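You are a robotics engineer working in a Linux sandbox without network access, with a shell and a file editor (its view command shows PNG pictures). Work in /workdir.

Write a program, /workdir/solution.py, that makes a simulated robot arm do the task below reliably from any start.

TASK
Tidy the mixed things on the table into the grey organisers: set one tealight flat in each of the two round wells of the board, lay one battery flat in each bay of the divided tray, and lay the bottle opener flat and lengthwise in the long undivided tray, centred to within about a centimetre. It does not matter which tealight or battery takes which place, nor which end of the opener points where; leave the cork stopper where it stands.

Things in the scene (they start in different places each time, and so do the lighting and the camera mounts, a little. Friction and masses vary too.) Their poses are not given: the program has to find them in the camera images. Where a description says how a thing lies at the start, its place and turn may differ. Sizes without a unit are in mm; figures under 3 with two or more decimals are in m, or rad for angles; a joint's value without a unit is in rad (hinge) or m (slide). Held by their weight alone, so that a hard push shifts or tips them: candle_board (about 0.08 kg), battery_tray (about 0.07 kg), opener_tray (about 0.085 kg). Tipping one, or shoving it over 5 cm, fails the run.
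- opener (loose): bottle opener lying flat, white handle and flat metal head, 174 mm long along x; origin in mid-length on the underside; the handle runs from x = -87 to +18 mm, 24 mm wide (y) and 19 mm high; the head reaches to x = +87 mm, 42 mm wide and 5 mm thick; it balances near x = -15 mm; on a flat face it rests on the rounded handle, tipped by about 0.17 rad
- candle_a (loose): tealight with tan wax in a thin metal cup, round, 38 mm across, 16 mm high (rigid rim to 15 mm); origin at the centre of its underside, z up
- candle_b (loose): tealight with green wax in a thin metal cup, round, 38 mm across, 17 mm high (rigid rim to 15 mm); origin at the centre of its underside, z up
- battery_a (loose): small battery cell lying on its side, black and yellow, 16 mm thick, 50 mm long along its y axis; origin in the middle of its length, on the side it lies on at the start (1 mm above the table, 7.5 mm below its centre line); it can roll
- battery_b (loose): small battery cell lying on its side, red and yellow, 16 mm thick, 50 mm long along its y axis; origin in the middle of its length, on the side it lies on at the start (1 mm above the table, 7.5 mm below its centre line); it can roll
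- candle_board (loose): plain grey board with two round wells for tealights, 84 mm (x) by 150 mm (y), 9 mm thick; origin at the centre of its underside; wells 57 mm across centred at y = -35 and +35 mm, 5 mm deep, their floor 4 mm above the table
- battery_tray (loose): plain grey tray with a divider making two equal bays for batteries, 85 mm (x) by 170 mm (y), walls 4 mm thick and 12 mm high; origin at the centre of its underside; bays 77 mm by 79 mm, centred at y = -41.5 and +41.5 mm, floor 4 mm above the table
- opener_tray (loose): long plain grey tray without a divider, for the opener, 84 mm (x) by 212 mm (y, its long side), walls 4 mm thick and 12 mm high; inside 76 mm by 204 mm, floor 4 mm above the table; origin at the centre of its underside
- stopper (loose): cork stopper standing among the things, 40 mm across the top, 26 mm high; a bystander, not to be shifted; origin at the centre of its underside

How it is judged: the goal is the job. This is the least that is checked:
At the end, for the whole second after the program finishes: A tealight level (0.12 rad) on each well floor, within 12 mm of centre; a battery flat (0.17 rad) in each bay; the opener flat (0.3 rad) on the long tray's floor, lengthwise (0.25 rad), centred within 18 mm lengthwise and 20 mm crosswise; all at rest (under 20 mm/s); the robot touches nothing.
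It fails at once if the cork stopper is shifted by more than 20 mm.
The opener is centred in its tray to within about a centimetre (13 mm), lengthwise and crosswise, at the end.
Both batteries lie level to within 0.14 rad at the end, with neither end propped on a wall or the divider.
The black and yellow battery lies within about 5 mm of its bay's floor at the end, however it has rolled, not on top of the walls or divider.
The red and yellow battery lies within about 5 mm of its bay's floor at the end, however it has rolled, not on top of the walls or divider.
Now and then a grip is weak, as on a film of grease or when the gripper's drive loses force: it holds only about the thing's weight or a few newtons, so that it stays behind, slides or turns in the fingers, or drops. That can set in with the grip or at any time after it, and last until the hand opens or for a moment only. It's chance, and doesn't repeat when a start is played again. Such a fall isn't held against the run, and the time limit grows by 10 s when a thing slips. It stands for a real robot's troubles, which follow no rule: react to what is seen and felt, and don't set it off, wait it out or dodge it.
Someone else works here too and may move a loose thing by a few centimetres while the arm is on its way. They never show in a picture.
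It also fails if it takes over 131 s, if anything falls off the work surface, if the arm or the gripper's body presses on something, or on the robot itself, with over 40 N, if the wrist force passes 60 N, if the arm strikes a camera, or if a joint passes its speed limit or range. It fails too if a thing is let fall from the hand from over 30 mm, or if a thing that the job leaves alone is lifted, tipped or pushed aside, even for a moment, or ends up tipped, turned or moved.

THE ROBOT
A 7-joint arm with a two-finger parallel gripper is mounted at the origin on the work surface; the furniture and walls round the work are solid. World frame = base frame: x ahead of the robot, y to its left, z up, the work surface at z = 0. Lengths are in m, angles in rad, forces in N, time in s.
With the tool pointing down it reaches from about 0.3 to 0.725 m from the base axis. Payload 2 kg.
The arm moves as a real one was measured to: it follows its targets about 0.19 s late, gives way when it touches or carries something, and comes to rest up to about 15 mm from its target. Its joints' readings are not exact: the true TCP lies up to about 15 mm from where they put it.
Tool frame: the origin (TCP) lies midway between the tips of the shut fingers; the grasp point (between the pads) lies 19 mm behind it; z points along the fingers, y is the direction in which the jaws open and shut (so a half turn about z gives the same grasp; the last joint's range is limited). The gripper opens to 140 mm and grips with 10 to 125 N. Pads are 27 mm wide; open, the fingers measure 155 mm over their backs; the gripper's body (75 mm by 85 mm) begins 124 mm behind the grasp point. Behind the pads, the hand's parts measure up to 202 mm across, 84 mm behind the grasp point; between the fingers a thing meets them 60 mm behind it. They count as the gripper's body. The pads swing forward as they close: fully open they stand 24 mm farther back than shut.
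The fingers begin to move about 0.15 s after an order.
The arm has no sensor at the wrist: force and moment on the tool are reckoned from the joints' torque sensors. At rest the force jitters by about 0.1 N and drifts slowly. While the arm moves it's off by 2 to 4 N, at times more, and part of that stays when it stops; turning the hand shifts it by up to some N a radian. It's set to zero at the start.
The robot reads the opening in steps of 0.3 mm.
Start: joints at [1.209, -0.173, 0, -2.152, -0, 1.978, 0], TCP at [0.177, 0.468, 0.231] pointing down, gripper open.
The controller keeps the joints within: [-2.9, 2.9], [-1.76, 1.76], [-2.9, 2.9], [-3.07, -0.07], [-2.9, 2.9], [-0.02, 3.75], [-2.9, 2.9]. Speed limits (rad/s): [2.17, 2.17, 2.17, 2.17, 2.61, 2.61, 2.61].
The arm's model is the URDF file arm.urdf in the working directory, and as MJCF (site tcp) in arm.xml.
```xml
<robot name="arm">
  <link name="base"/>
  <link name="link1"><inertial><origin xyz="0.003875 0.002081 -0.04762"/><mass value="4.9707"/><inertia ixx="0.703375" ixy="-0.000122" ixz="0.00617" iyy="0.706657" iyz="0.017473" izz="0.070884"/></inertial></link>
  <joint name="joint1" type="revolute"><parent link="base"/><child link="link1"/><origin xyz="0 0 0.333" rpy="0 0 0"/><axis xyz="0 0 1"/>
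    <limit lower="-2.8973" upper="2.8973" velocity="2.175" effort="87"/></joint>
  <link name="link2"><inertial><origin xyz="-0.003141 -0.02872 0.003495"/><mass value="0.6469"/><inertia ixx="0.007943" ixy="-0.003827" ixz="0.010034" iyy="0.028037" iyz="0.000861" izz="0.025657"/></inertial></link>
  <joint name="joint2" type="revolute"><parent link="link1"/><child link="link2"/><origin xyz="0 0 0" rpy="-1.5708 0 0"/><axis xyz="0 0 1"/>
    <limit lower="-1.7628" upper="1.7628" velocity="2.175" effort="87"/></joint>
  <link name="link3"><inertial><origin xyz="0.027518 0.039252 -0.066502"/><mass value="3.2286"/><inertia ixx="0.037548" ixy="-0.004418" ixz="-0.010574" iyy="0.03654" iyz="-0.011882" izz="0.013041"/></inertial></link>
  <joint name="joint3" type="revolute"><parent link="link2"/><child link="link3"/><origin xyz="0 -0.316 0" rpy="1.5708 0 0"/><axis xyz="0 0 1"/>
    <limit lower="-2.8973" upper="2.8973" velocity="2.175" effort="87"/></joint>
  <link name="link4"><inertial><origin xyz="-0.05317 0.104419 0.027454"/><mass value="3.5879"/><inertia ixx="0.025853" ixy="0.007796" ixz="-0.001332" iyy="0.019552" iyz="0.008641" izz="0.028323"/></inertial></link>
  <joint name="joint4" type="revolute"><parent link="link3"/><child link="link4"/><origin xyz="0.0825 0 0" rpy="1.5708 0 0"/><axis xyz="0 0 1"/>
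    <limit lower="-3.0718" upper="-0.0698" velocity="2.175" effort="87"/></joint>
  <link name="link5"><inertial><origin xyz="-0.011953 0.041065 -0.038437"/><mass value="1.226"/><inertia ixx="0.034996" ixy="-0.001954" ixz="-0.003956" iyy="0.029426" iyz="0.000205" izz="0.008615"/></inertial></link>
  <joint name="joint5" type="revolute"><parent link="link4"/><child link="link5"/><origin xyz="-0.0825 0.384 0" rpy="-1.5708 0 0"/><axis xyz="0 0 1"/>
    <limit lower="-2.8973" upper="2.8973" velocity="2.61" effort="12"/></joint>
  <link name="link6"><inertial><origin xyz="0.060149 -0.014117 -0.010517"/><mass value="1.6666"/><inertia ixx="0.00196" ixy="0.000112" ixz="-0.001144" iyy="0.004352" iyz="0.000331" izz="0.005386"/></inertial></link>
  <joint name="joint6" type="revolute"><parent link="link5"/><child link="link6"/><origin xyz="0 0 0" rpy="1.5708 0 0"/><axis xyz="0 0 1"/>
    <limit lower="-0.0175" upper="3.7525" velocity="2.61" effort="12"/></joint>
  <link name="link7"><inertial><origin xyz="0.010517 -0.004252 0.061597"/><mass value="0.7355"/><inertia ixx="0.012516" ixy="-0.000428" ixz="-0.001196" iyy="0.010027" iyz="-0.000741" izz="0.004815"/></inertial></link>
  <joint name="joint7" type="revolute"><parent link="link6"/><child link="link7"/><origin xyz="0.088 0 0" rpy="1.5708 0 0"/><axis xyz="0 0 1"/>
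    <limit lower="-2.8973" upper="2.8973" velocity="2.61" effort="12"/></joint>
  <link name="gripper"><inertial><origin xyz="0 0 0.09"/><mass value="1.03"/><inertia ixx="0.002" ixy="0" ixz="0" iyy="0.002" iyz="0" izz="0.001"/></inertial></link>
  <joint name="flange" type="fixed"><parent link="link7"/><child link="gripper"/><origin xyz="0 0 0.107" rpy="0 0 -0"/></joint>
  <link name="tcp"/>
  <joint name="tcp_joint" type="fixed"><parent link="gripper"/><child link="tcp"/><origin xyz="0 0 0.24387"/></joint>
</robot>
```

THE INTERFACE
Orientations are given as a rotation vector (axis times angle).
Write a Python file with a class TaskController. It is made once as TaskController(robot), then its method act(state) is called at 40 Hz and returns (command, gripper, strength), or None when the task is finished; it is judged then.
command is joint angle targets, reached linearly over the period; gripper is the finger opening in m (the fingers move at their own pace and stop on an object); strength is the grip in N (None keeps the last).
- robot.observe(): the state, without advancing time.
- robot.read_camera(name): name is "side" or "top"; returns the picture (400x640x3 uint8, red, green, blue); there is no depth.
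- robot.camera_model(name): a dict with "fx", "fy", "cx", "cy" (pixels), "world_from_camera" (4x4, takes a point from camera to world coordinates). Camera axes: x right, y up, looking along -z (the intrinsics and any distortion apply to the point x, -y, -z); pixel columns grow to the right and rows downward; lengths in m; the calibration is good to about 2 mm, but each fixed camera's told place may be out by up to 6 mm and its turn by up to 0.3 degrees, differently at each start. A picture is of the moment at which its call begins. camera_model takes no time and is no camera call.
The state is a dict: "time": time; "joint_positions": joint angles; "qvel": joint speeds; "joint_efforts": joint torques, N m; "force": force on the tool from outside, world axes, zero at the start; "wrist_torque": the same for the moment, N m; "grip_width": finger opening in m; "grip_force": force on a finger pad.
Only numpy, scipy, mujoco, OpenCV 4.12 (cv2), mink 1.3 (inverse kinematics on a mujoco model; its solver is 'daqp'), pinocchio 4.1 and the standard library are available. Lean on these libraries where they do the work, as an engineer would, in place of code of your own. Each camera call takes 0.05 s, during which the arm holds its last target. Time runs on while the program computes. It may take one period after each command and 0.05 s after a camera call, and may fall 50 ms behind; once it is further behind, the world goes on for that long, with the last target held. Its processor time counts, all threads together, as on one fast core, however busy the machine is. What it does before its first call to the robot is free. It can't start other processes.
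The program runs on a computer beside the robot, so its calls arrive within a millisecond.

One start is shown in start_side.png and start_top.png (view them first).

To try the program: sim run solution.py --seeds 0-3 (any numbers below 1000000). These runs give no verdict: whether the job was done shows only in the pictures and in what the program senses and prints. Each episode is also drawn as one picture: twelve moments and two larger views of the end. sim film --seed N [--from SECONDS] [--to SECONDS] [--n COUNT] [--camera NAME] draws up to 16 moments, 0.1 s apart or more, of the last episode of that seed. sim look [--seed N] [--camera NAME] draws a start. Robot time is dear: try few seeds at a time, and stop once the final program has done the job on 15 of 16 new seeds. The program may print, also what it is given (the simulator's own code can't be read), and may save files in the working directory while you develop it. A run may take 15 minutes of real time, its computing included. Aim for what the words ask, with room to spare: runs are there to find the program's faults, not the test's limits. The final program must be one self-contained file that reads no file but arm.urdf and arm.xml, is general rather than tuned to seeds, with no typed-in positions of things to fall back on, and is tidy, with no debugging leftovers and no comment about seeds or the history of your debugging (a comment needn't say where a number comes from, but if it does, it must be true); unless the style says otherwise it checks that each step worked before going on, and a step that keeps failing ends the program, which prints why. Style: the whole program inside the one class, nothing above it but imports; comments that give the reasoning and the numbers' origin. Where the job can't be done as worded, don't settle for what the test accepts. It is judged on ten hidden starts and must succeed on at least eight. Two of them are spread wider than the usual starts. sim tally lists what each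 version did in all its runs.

View /workdir/start_side.png

View /workdir/start_top.png

```bash
cd /workdir; ls -la; cat arm.xml; sim --help; sim run --help; sim look --help; nproc; python3 -V
```

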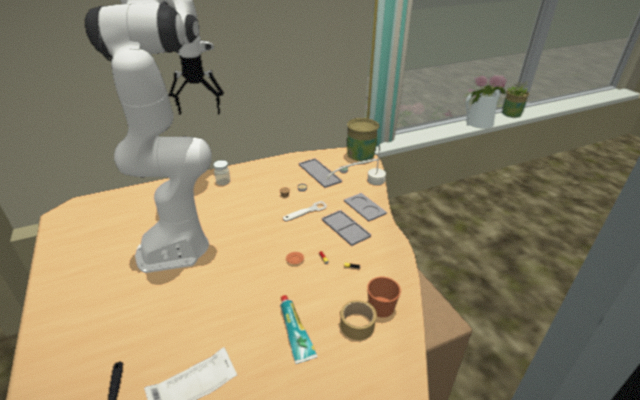

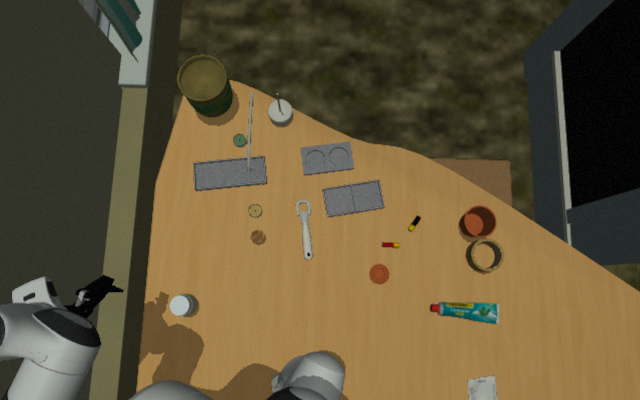

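```text
total 788
drwxr-xr-x  3 agent agent   4096 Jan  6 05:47 .
drwxr-xr-x 23 root  root    4096 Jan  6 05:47 ..
-rw-r--r--  1 agent agent   3564 Jan  1  1970 arm.urdf
-rw-r--r--  1 agent agent   2535 Jan  1  1970 arm.xml
drwxr-xr-x  2 agent agent   4096 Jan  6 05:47 pics
-rw-r--r--  1 agent agent 397245 Jan  1  1970 start_side.png
-rw-r--r--  1 agent agent 385733 Jan  1  1970 start_top.png
<mujoco model="arm">
  <compiler angle="radian" eulerseq="XYZ"/>
  <worldbody>
    <body name="link1" pos="0 0 0.333" euler="0 0 0">
      <joint name="joint1" axis="0 0 1" range="-2.8973 2.8973" armature="0.186"/>
      <inertial pos="0.003875 0.002081 -0.04762" mass="4.9707" fullinertia="0.703375 0.706657 0.070884 -0.000122 0.00617 0.017473"/>
      <body name="link2" pos="0 0 0" euler="-1.5708 0 0">
        <joint name="joint2" axis="0 0 1" range="-1.7628 1.7628" armature="0.12"/>
        <inertial pos="-0.003141 -0.02872 0.003495" mass="0.6469" fullinertia="0.007943 0.028037 0.025657 -0.003827 0.010034 0.000861"/>
        <body name="link3" pos="0 -0.316 0" euler="1.5708 0 0">
          <joint name="joint3" axis="0 0 1" range="-2.8973 2.8973" armature="0.113"/>
          <inertial pos="0.027518 0.039252 -0.066502" mass="3.2286" fullinertia="0.037548 0.03654 0.013041 -0.004418 -0.010574 -0.011882"/>
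          <body name="link4" pos="0.0825 0 0" euler="1.5708 0 0">
            <joint name="joint4" axis="0 0 1" range="-3.0718 -0.0698" armature="0.0824"/>
            <inertial pos="-0.05317 0.104419 0.027454" mass="3.5879" fullinertia="0.025853 0.019552 0.028323 0.007796 -0.001332 0.008641"/>
            <body name="link5" pos="-0.0825 0.384 0" euler="-1.5708 0 0">
              <joint name="joint5" axis="0 0 1" range="-2.8973 2.8973" armature="0.0737"/>
              <inertial pos="-0.011953 0.041065 -0.038437" mass="1.226" fullinertia="0.034996 0.029426 0.008615 -0.001954 -0.003956 0.000205"/>
              <body name="link6" pos="0 0 0" euler="1.5708 0 0">
                <joint name="joint6" axis="0 0 1" range="-0.0175 3.7525" armature="0.0347"/>
                <inertial pos="0.060149 -0.014117 -0.010517" mass="1.6666" fullinertia="0.00196 0.004352 0.005386 0.000112 -0.001144 0.000331"/>
                <body name="link7" pos="0.088 0 0" euler="1.5708 0 0">
                  <joint name="joint7" axis="0 0 1" range="-2.8973 2.8973" armature="0.0344"/>
                  <inertial pos="0.010517 -0.004252 0.061597" mass="0.7355" fullinertia="0.012516 0.010027 0.004815 -0.000428 -0.001196 -0.000741"/>
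                  <body name="gripper" pos="0 0 0.107" euler="0 0 -0">
                    <inertial pos="0 0 0.090" mass="1.03" diaginertia="0.002 0.002 0.001"/>
                    <site name="tcp" pos="0 0 0.24387"/>
                  </body>
                </body>
              </body>
            </body>
          </body>
        </body>
      </body>
    </body>
  </worldbody>
</mujoco>usage: sim [-h] {run,look,film,tally} ...

positional arguments:
  {run,look,film,tally}

options:
  -h, --help            show this help message and exit
usage: sim run [-h] [--seeds SEEDS] [--film] program

positional arguments:
  program

options:
  -h, --help     show this help message and exit
  --seeds SEEDS
  --film
usage: sim look [-h] [--seed SEED] [--camera CAMERA]

options:
  -h, --help       show this help message and exit
  --seed SEED
  --camera CAMERA
4
Python 3.13.15
```

```bash
cd /workdir; for s in 1 2 3; do sim look --seed $s --camera top; done; sim look --seed 1; ls -la pics; sim tally; sim film --help
```

```text
picture: /workdir/pics/look_1.png
picture: /workdir/pics/look_2.png
picture: /workdir/pics/look_3.png
picture: /workdir/pics/look_4.png
total 1536
drwxr-xr-x 2 agent agent   4096 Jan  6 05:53 .
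drwxr-xr-x 3 agent agent   4096 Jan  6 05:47 ..
-rw-r--r-- 1 agent agent 382486 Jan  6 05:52 look_1.png
-rw-r--r-- 1 agent agent 389403 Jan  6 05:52 look_2.png
-rw-r--r-- 1 agent agent 384410 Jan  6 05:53 look_3.png
-rw-r--r-- 1 agent agent 400459 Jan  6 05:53 look_4.png
no runs yet
usage: sim film [-h] [--seed SEED] [--from START] [--to STOP] [--n N]
                [--camera CAMERA]

options:
  -h, --help       show this help message and exit
  --seed SEED
  --from START
  --to STOP
  --n N
  --camera CAMERA
```

View /workdir/pics/look_1.png

View /workdir/pics/look_2.png

View /workdir/pics/look_3.png

View /workdir/pics/look_4.png

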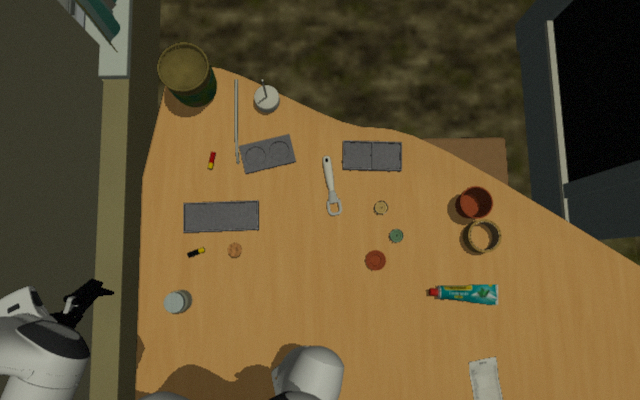

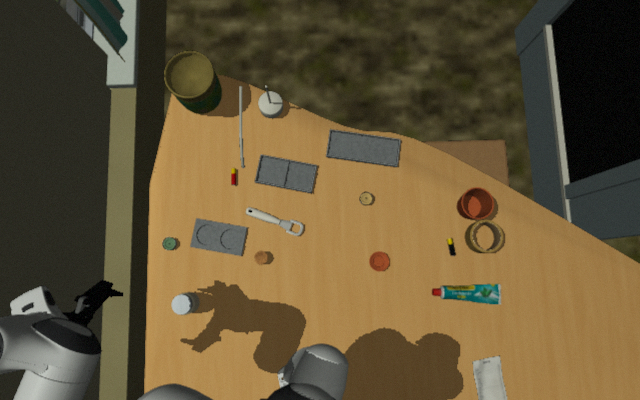

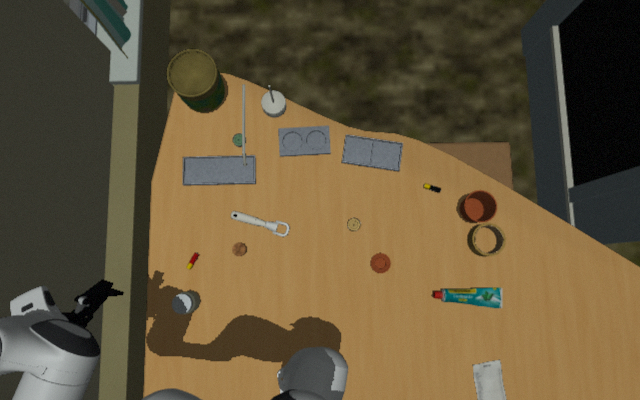

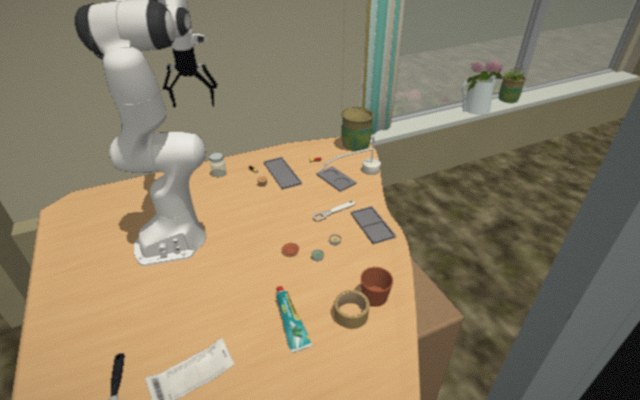

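```bash
cd /workdir; mkdir -p data; cat > probe0.py <<'E'
import numpy as np, pickle, time, os
class TaskController:
    def __init__(s, robot):
        s.r=robot
    def act(s, st):
        r=s.r
        d={'st':st}
        for c in ('top','side'):
            d[c]=[r.read_camera(c) for _ in range(4)]
            d[c+'_m']=r.camera_model(c)
        n='data/p0_%d.pkl'%int(abs(np.array(d['top_m']['world_from_camera'])[0,3])*1e7)
        pickle.dump(d,open(n,'wb'))
        print(n, d['top_m'], d['side_m'], st)
        return None
E
time sim run probe0.py --seeds 0-3; ls data
```

```text
seed 0: ran (1.7 s)
  peaks (forces smoothed over 0.04 s; joint_speed as a share of its limit): {'wrist_N': 0.06, 'joint_speed': 0.0}
  printed:
    data/p0_2888653.pkl {'fx': 469.8783873975678, 'fy': 469.8783873975678, 'cx': 311.796007278481, 'cy': 198.8907095267071, 'world_from_camera': array([[ 2.61325651e-03,  9.86943845e-01, -1.61043527e-01,
             2.88865314e-01],
           [-9.99994195e-01,  2.93125167e-03,  1.73704251e-03,
             9.82940927e-04],
           [ 2.18642253e-03,  1.61038053e-01,  9.86945776e-01,
             1.33460508e+00],
           [ 0.00000000e+00,  0.00000000e+00,  0.00000000e+00,
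             1.00000000e+00]])} {'fx': 404.72524054470443, 'fy': 404.72524054470443, 'cx': 319.9327327566743, 'cy': 201.45830787669573, 'world_from_camera': array([[ 0.90193247,  0.26800953, -0.33865722, -0.00836941],
           [-0.43142664,  0.52332228, -0.73485022, -1.09092373],
           [-0.01972   ,  0.80889102,  0.5876278 ,  0.88789948],
           [ 0.        ,  0.        ,  0.        ,  1.        ]])} {'time': 0.0, 'joint_positions': array([ 1.20899353e+00, -1.72621630e-01,  1.17519855e-05, -2.15149289e+00,
           -7.20866848e-08,  1.97823636e+00,  1.16766054e-05]), 'qvel': array([-0.00195303, -0.00112434, -0.00150438, -0.00044172,  0.00087235,
            0.00385189,  0.00039505]), 'joint_efforts': array([ -0.04003801, -25.71823383,  -0.17455977,  23.88057988,
             0.64385066,   2.54499815,   0.09617368]), 'force': array([0., 0., 0.]), 'wrist_torque': array([-0.00234568, -0.00151728, -0.00352828]), 'grip_force': 0.0, 'grip_width': 0.13999999999999999}
seed 1: ran (1.7 s)
  peaks (forces smoothed over 0.04 s; joint_speed as a share of its limit): {'wrist_N': 0.06, 'joint_speed': 0.0}
  printed:
    data/p0_2886415.pkl {'fx': 469.8783873975678, 'fy': 469.8783873975678, 'cx': 311.796007278481, 'cy': 198.8907095267071, 'world_from_camera': array([[-0.01914285,  0.99042218, -0.13673862,  0.28864154],
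           [-0.99980862, -0.01841083,  0.00661621, -0.00970765],
           [ 0.00403537,  0.13683911,  0.99058507,  1.33012132],
           [ 0.        ,  0.        ,  0.        ,  1.        ]])} {'fx': 404.72524054470443, 'fy': 404.72524054470443, 'cx': 319.9327327566743, 'cy': 201.45830787669573, 'world_from_camera': array([[ 0.90829244,  0.26212825, -0.32602702,  0.0092129 ],
           [-0.4182477 ,  0.55302093, -0.72058082, -1.08593213],
           [-0.00858482,  0.79085816,  0.61193927,  0.91110204],
           [ 0.        ,  0.        ,  0.        ,  1.        ]])} {'time': 0.0, 'joint_positions': array([ 1.20900096e+00, -1.72614822e-01,  1.39108877e-06, -2.15150029e+00,
            2.02661502e-06,  1.97825602e+00, -3.00805883e-06]), 'qvel': array([-0.00166204, -0.00038534,  0.00229206,  0.00127972,  0.00112213,
            0.00234146,  0.00096513]), 'joint_efforts': array([ -0.03438125, -25.67614216,  -0.15432477,  23.93068531,
             0.68134539,   2.56116431,   0.09551463]), 'force': array([0., 0., 0.]), 'wrist_torque': array([ 0.00348174, -0.00796607,  0.00235684]), 'grip_force': 0.0, 'grip_width': 0.13999999999999999}
seed 2: ran (1.7 s)
  peaks (forces smoothed over 0.04 s; joint_speed as a share of its limit): {'wrist_N': 0.06, 'joint_speed': 0.0}
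  printed:
    data/p0_2749134.pkl {'fx': 469.8783873975678, 'fy': 469.8783873975678, 'cx': 311.796007278481, 'cy': 198.8907095267071, 'world_from_camera': array([[-0.02911853,  0.98719749, -0.15682225,  0.27491347],
           [-0.99954841, -0.02992202, -0.00276465, -0.01723222],
           [-0.00742169,  0.15667093,  0.98762297,  1.35899029],
           [ 0.        ,  0.        ,  0.        ,  1.        ]])} {'fx': 404.72524054470443, 'fy': 404.72524054470443, 'cx': 319.9327327566743, 'cy': 201.45830787669573, 'world_from_camera': array([[ 0.9085076 ,  0.2537939 , -0.33196776,  0.01429197],
           [-0.41760513,  0.52324599, -0.7428456 , -1.09098478],
           [-0.01482889,  0.81351231,  0.5813586 ,  0.90618912],
           [ 0.        ,  0.        ,  0.        ,  1.        ]])} {'time': 0.0, 'joint_positions': array([ 1.20901096e+00, -1.72614567e-01,  6.16934979e-06, -2.15149359e+00,
           -6.05634581e-06,  1.97826198e+00,  1.94316221e-06]), 'qvel': array([ 0.00127728,  0.00040859,  0.0013361 , -0.00189241,  0.00087649,
            0.00132614,  0.00035003]), 'joint_efforts': array([ -0.04079736, -25.71477754,  -0.21723411,  23.88012076,
             0.65538212,   2.54785486,   0.05064487]), 'force': array([0., 0., 0.]), 'wrist_torque': array([ 0.00087687,  0.00457466, -0.00249153]), 'grip_force': 0.0, 'grip_width': 0.13999999999999999}
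seed 3: ran (1.7 s)
  peaks (forces smoothed over 0.04 s; joint_speed as a share of its limit): {'wrist_N': 0.06, 'joint_speed': 0.0}
  printed:
    data/p0_2901637.pkl {'fx': 469.8783873975678, 'fy': 469.8783873975678, 'cx': 311.796007278481, 'cy': 198.8907095267071, 'world_from_camera': array([[-0.01238778,  0.98950739, -0.1439502 ,  0.29016378],
           [-0.99991306, -0.01290905, -0.00268778, -0.01765834],
           [-0.00451784,  0.14390439,  0.98958128,  1.3539072 ],
           [ 0.        ,  0.        ,  0.        ,  1.        ]])} {'fx': 404.72524054470443, 'fy': 404.72524054470443, 'cx': 319.9327327566743, 'cy': 201.45830787669573, 'world_from_camera': array([[ 0.91363277,  0.22223711, -0.34042009, -0.00875542],
           [-0.40576236,  0.55026891, -0.72976779, -1.09344151],
           [ 0.02514111,  0.80486943,  0.59291916,  0.90288563],
           [ 0.        ,  0.        ,  0.        ,  1.        ]])} {'time': 0.0, 'joint_positions': array([ 1.20900375e+00, -1.72615904e-01, -1.25104652e-06, -2.15149443e+00,
            1.20257397e-05,  1.97825210e+00,  4.28584947e-06]), 'qvel': array([ 2.38593368e-04,  8.01317657e-04, -2.49087532e-04, -1.42910008e-03,
           -8.75676566e-05, -3.79714638e-04,  9.05372998e-05]), 'joint_efforts': array([ 1.93666696e-03, -2.56968029e+01, -1.95258511e-01,  2.38416804e+01,
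            6.54287814e-01,  2.57228592e+00,  1.04299347e-01]), 'force': array([0., 0., 0.]), 'wrist_torque': array([-0.00231725, -0.0032214 , -0.00492608]), 'grip_force': 0.0, 'grip_width': 0.13999999999999999}
4 run
p0_2749134.pkl
p0_2886415.pkl
p0_2888653.pkl
p0_2901637.pkl

real	0m15.364s
user	0m0.038s
sys	0m0.013s
```

```bash
cd /workdir; cat > u.py <<'E'
import numpy as np, cv2, pickle, glob
def proj(m,P):
    T=m['world_from_camera']; p=(np.asarray(P,float)-T[:3,3])@T[:3,:3]
    return np.stack([m['cx']+m['fx']*p[...,0]/-p[...,2], m['cy']-m['fy']*p[...,1]/-p[...,2]],-1)
def ray(m,uv):
    T=m['world_from_camera']; return T[:3,3], T[:3,:3]@np.array([(uv[0]-m['cx'])/m['fx'],-(uv[1]-m['cy'])/m['fy'],-1])
def back(m,uv,z=0):
    o,d=ray(m,uv); return o+d*(z-o[2])/d[2]
def tri(m1,u1,m2,u2):
    o1,d1=ray(m1,u1);o2,d2=ray(m2,u2)
    t=np.linalg.lstsq(np.c_[d1,-d2],o2-o1,rcond=None)[0]
    a,b=o1+t[0]*d1,o2+t[1]*d2
    return (a+b)/2,np.linalg.norm(a-b)
def ortho(m,im,z=0.01,res=.001,x=(.15,.85),y=(-.55,.55)):
    X,Y=np.meshgrid(np.arange(x[1],x[0],-res),np.arange(y[1],y[0],-res),indexing='ij')
    uv=proj(m,np.stack([X,Y,0*X+z],-1)).astype(np.float32)
    return cv2.remap(im,uv[...,0],uv[...,1],cv2.INTER_CUBIC)
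def save(n,im): cv2.imwrite(n,np.clip(im,0,255).astype(np.uint8)[...,::-1] if im.ndim==3 else np.clip(im,0,255).astype(np.uint8))
E
python3 -c "
from u import *
d=pickle.load(open('data/p0_2888653.pkl','rb'))
t=np.mean(d['top'],0).astype(np.float32);s=np.mean(d['side'],0).astype(np.float32)
print(np.std(np.array(d['top'],float),0,ddof=1)[200:300,200:400].mean(), np.std(np.array(d['side'],float),0,ddof=1)[200:300,200:400].mean())
save('a.png',cv2.resize(t[40:330,140:530],None,fx=4,fy=4,interpolation=cv2.INTER_CUBIC))
save('b.png',cv2.resize(s[90:350,150:450],None,fx=5,fy=5,interpolation=cv2.INTER_CUBIC))
"
```

View /workdir/a.png

View /workdir/b.png

```text
1.6655494325820965 1.866348892628286
```

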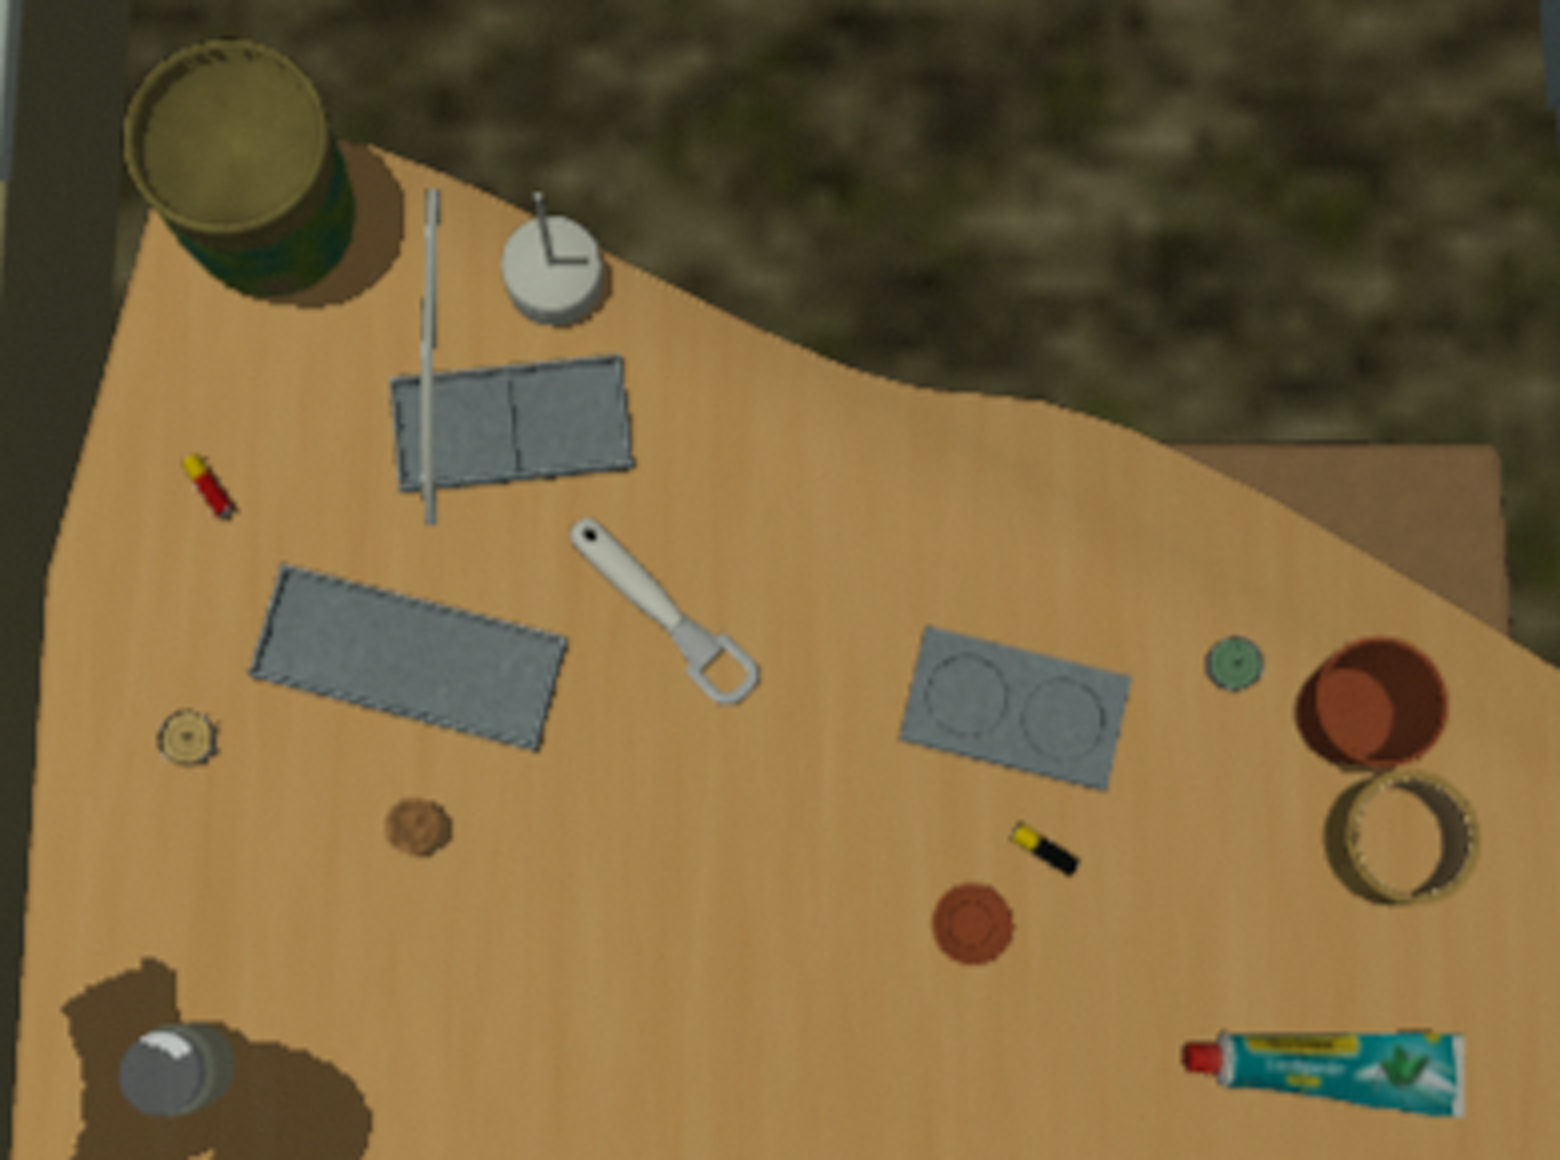

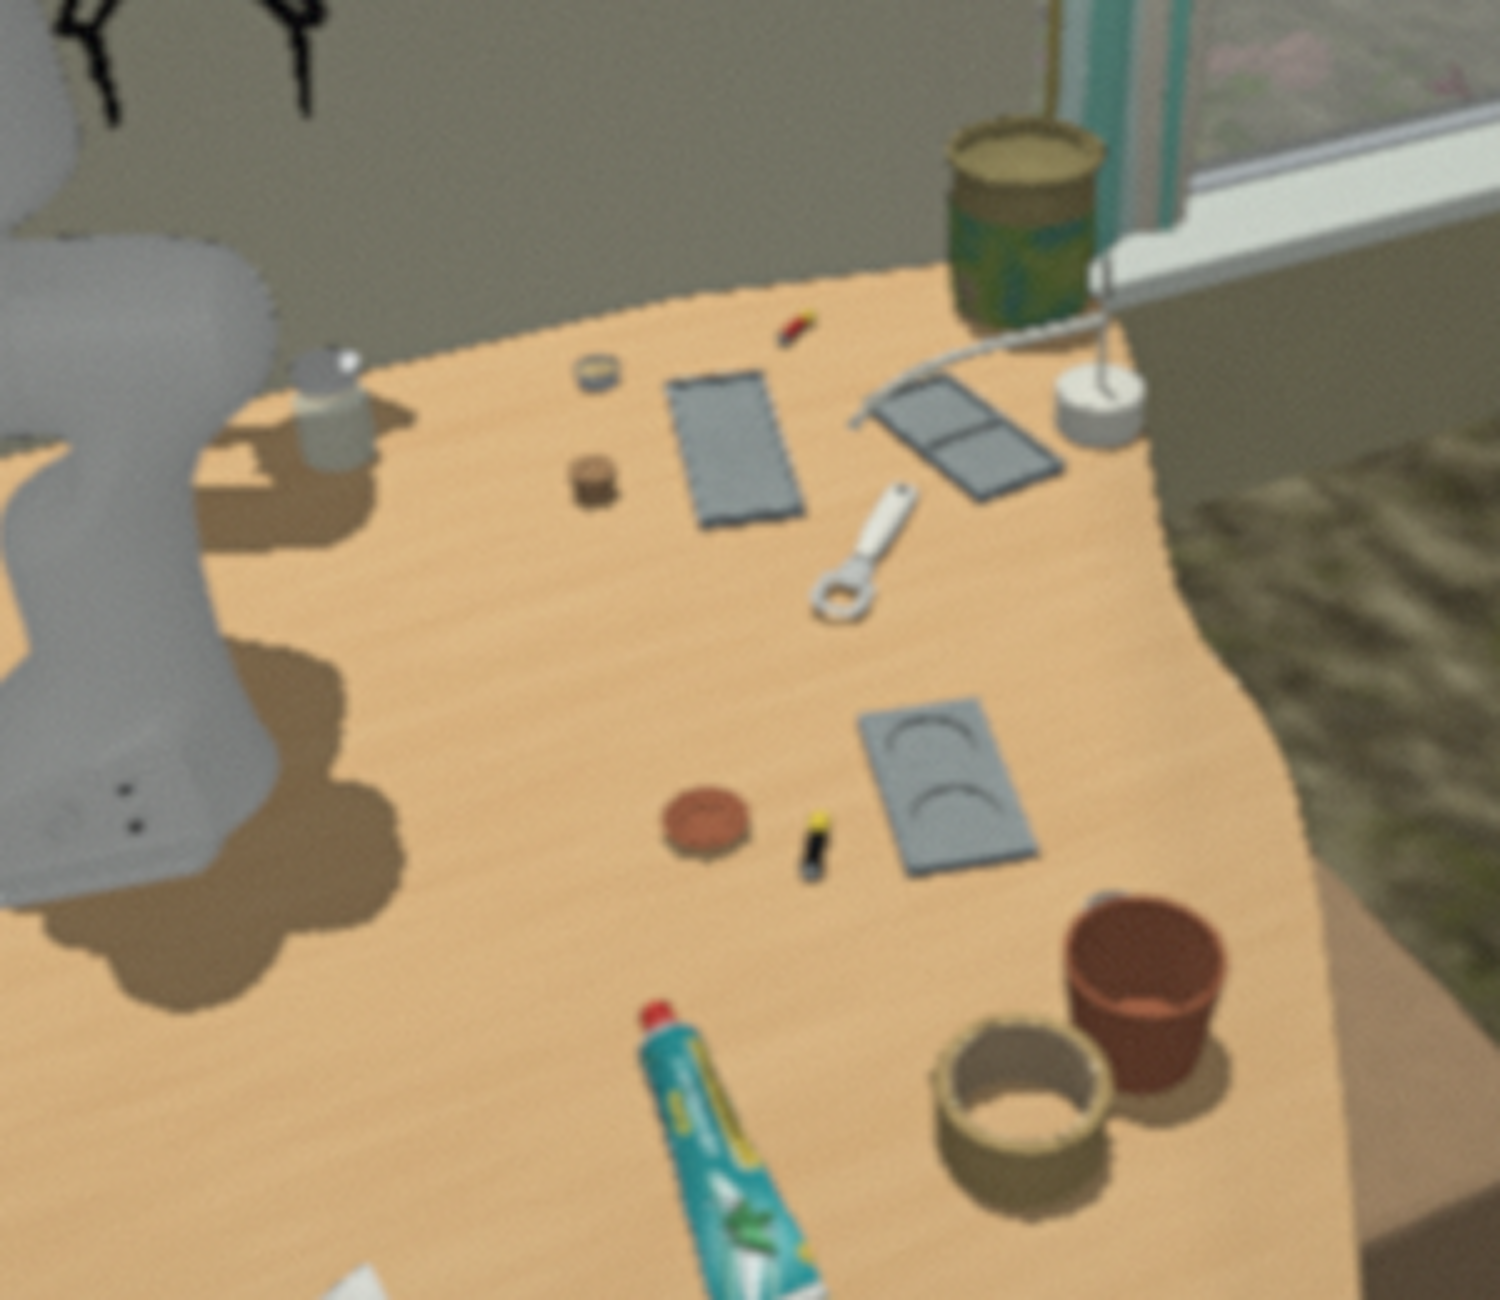

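```bash
cd /workdir; python3 -c "
from u import *
np.set_printoptions(precision=3,suppress=True)
d=pickle.load(open('data/p0_2888653.pkl','rb'))
T=lambda x,y:(140+(x+.5)/4-.5,40+(y+.5)/4-.5)
S=lambda x,y:(150+(x+.5)/5-.5,90+(y+.5)/5-.5)
for n,a,b in [('rod near',(430,522),(853,427)),('rod far',(433,190),(1105,318)),('rod mid',(427,345),(935,362)),('white base',(550,263),(1100,388)),('stick top',(538,195),(1107,250)),('bigpot',(226,135),(1026,150)),('jar',(162,1070),(328,370)),('redpot',(1380,700),(1145,955)),('ring',(1412,835),(1020,1082)),('lid',(973,923),(706,818)),('cork',(417,827),(593,470)),('tan',(187,737),(598,368)),('corner',(926,627),(980,698)),('corner',(1107,790),(908,872)),('cap',(1200,1057),(657,1015))]:
    print(n,*tri(d['top_m'],T(*a),d['side_m'],S(*b)))
ims=[]
for f in ['2888653','2886415','2749134','2901637']:
    d=pickle.load(open('data/p0_%s.pkl'%f,'rb'))
    ims.append(ortho(d['top_m'],np.mean(d['top'],0).astype(np.float32),y=(-.5,.5)))
save('a.png',np.vstack([np.hstack(ims[:2]),np.hstack(ims[2:])]))
"
```

View /workdir/a.png

```text
rod near [ 0.588  0.188 -0.002] 0.0059227054884251834
rod far [0.826 0.186 0.04 ] 0.005639657819144511
rod mid [0.689 0.193 0.037] 0.04686438921882955
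white base [0.772 0.102 0.032] 0.009033073434729443
stick top [0.771 0.101 0.157] 0.010618525506142175
bigpot [0.818 0.311 0.146] 0.009495865520427884
jar [0.203 0.343 0.075] 0.006208231922683643
redpot [ 0.45  -0.469  0.07 ] 0.006345289570923003
ring [ 0.36  -0.495  0.044] 0.00791012305413066
lid [ 0.301 -0.199  0.008] 0.0065987996747677875
cork [0.365 0.188 0.023] 0.0068571050292446185
tan [0.428 0.354 0.01 ] 0.008022345580593879
corner [ 0.511 -0.171  0.005] 0.004723067157009185
corner [ 0.394 -0.297  0.005] 0.006424602289004853
cap [ 0.21  -0.35   0.023] 0.006390529681730897
```

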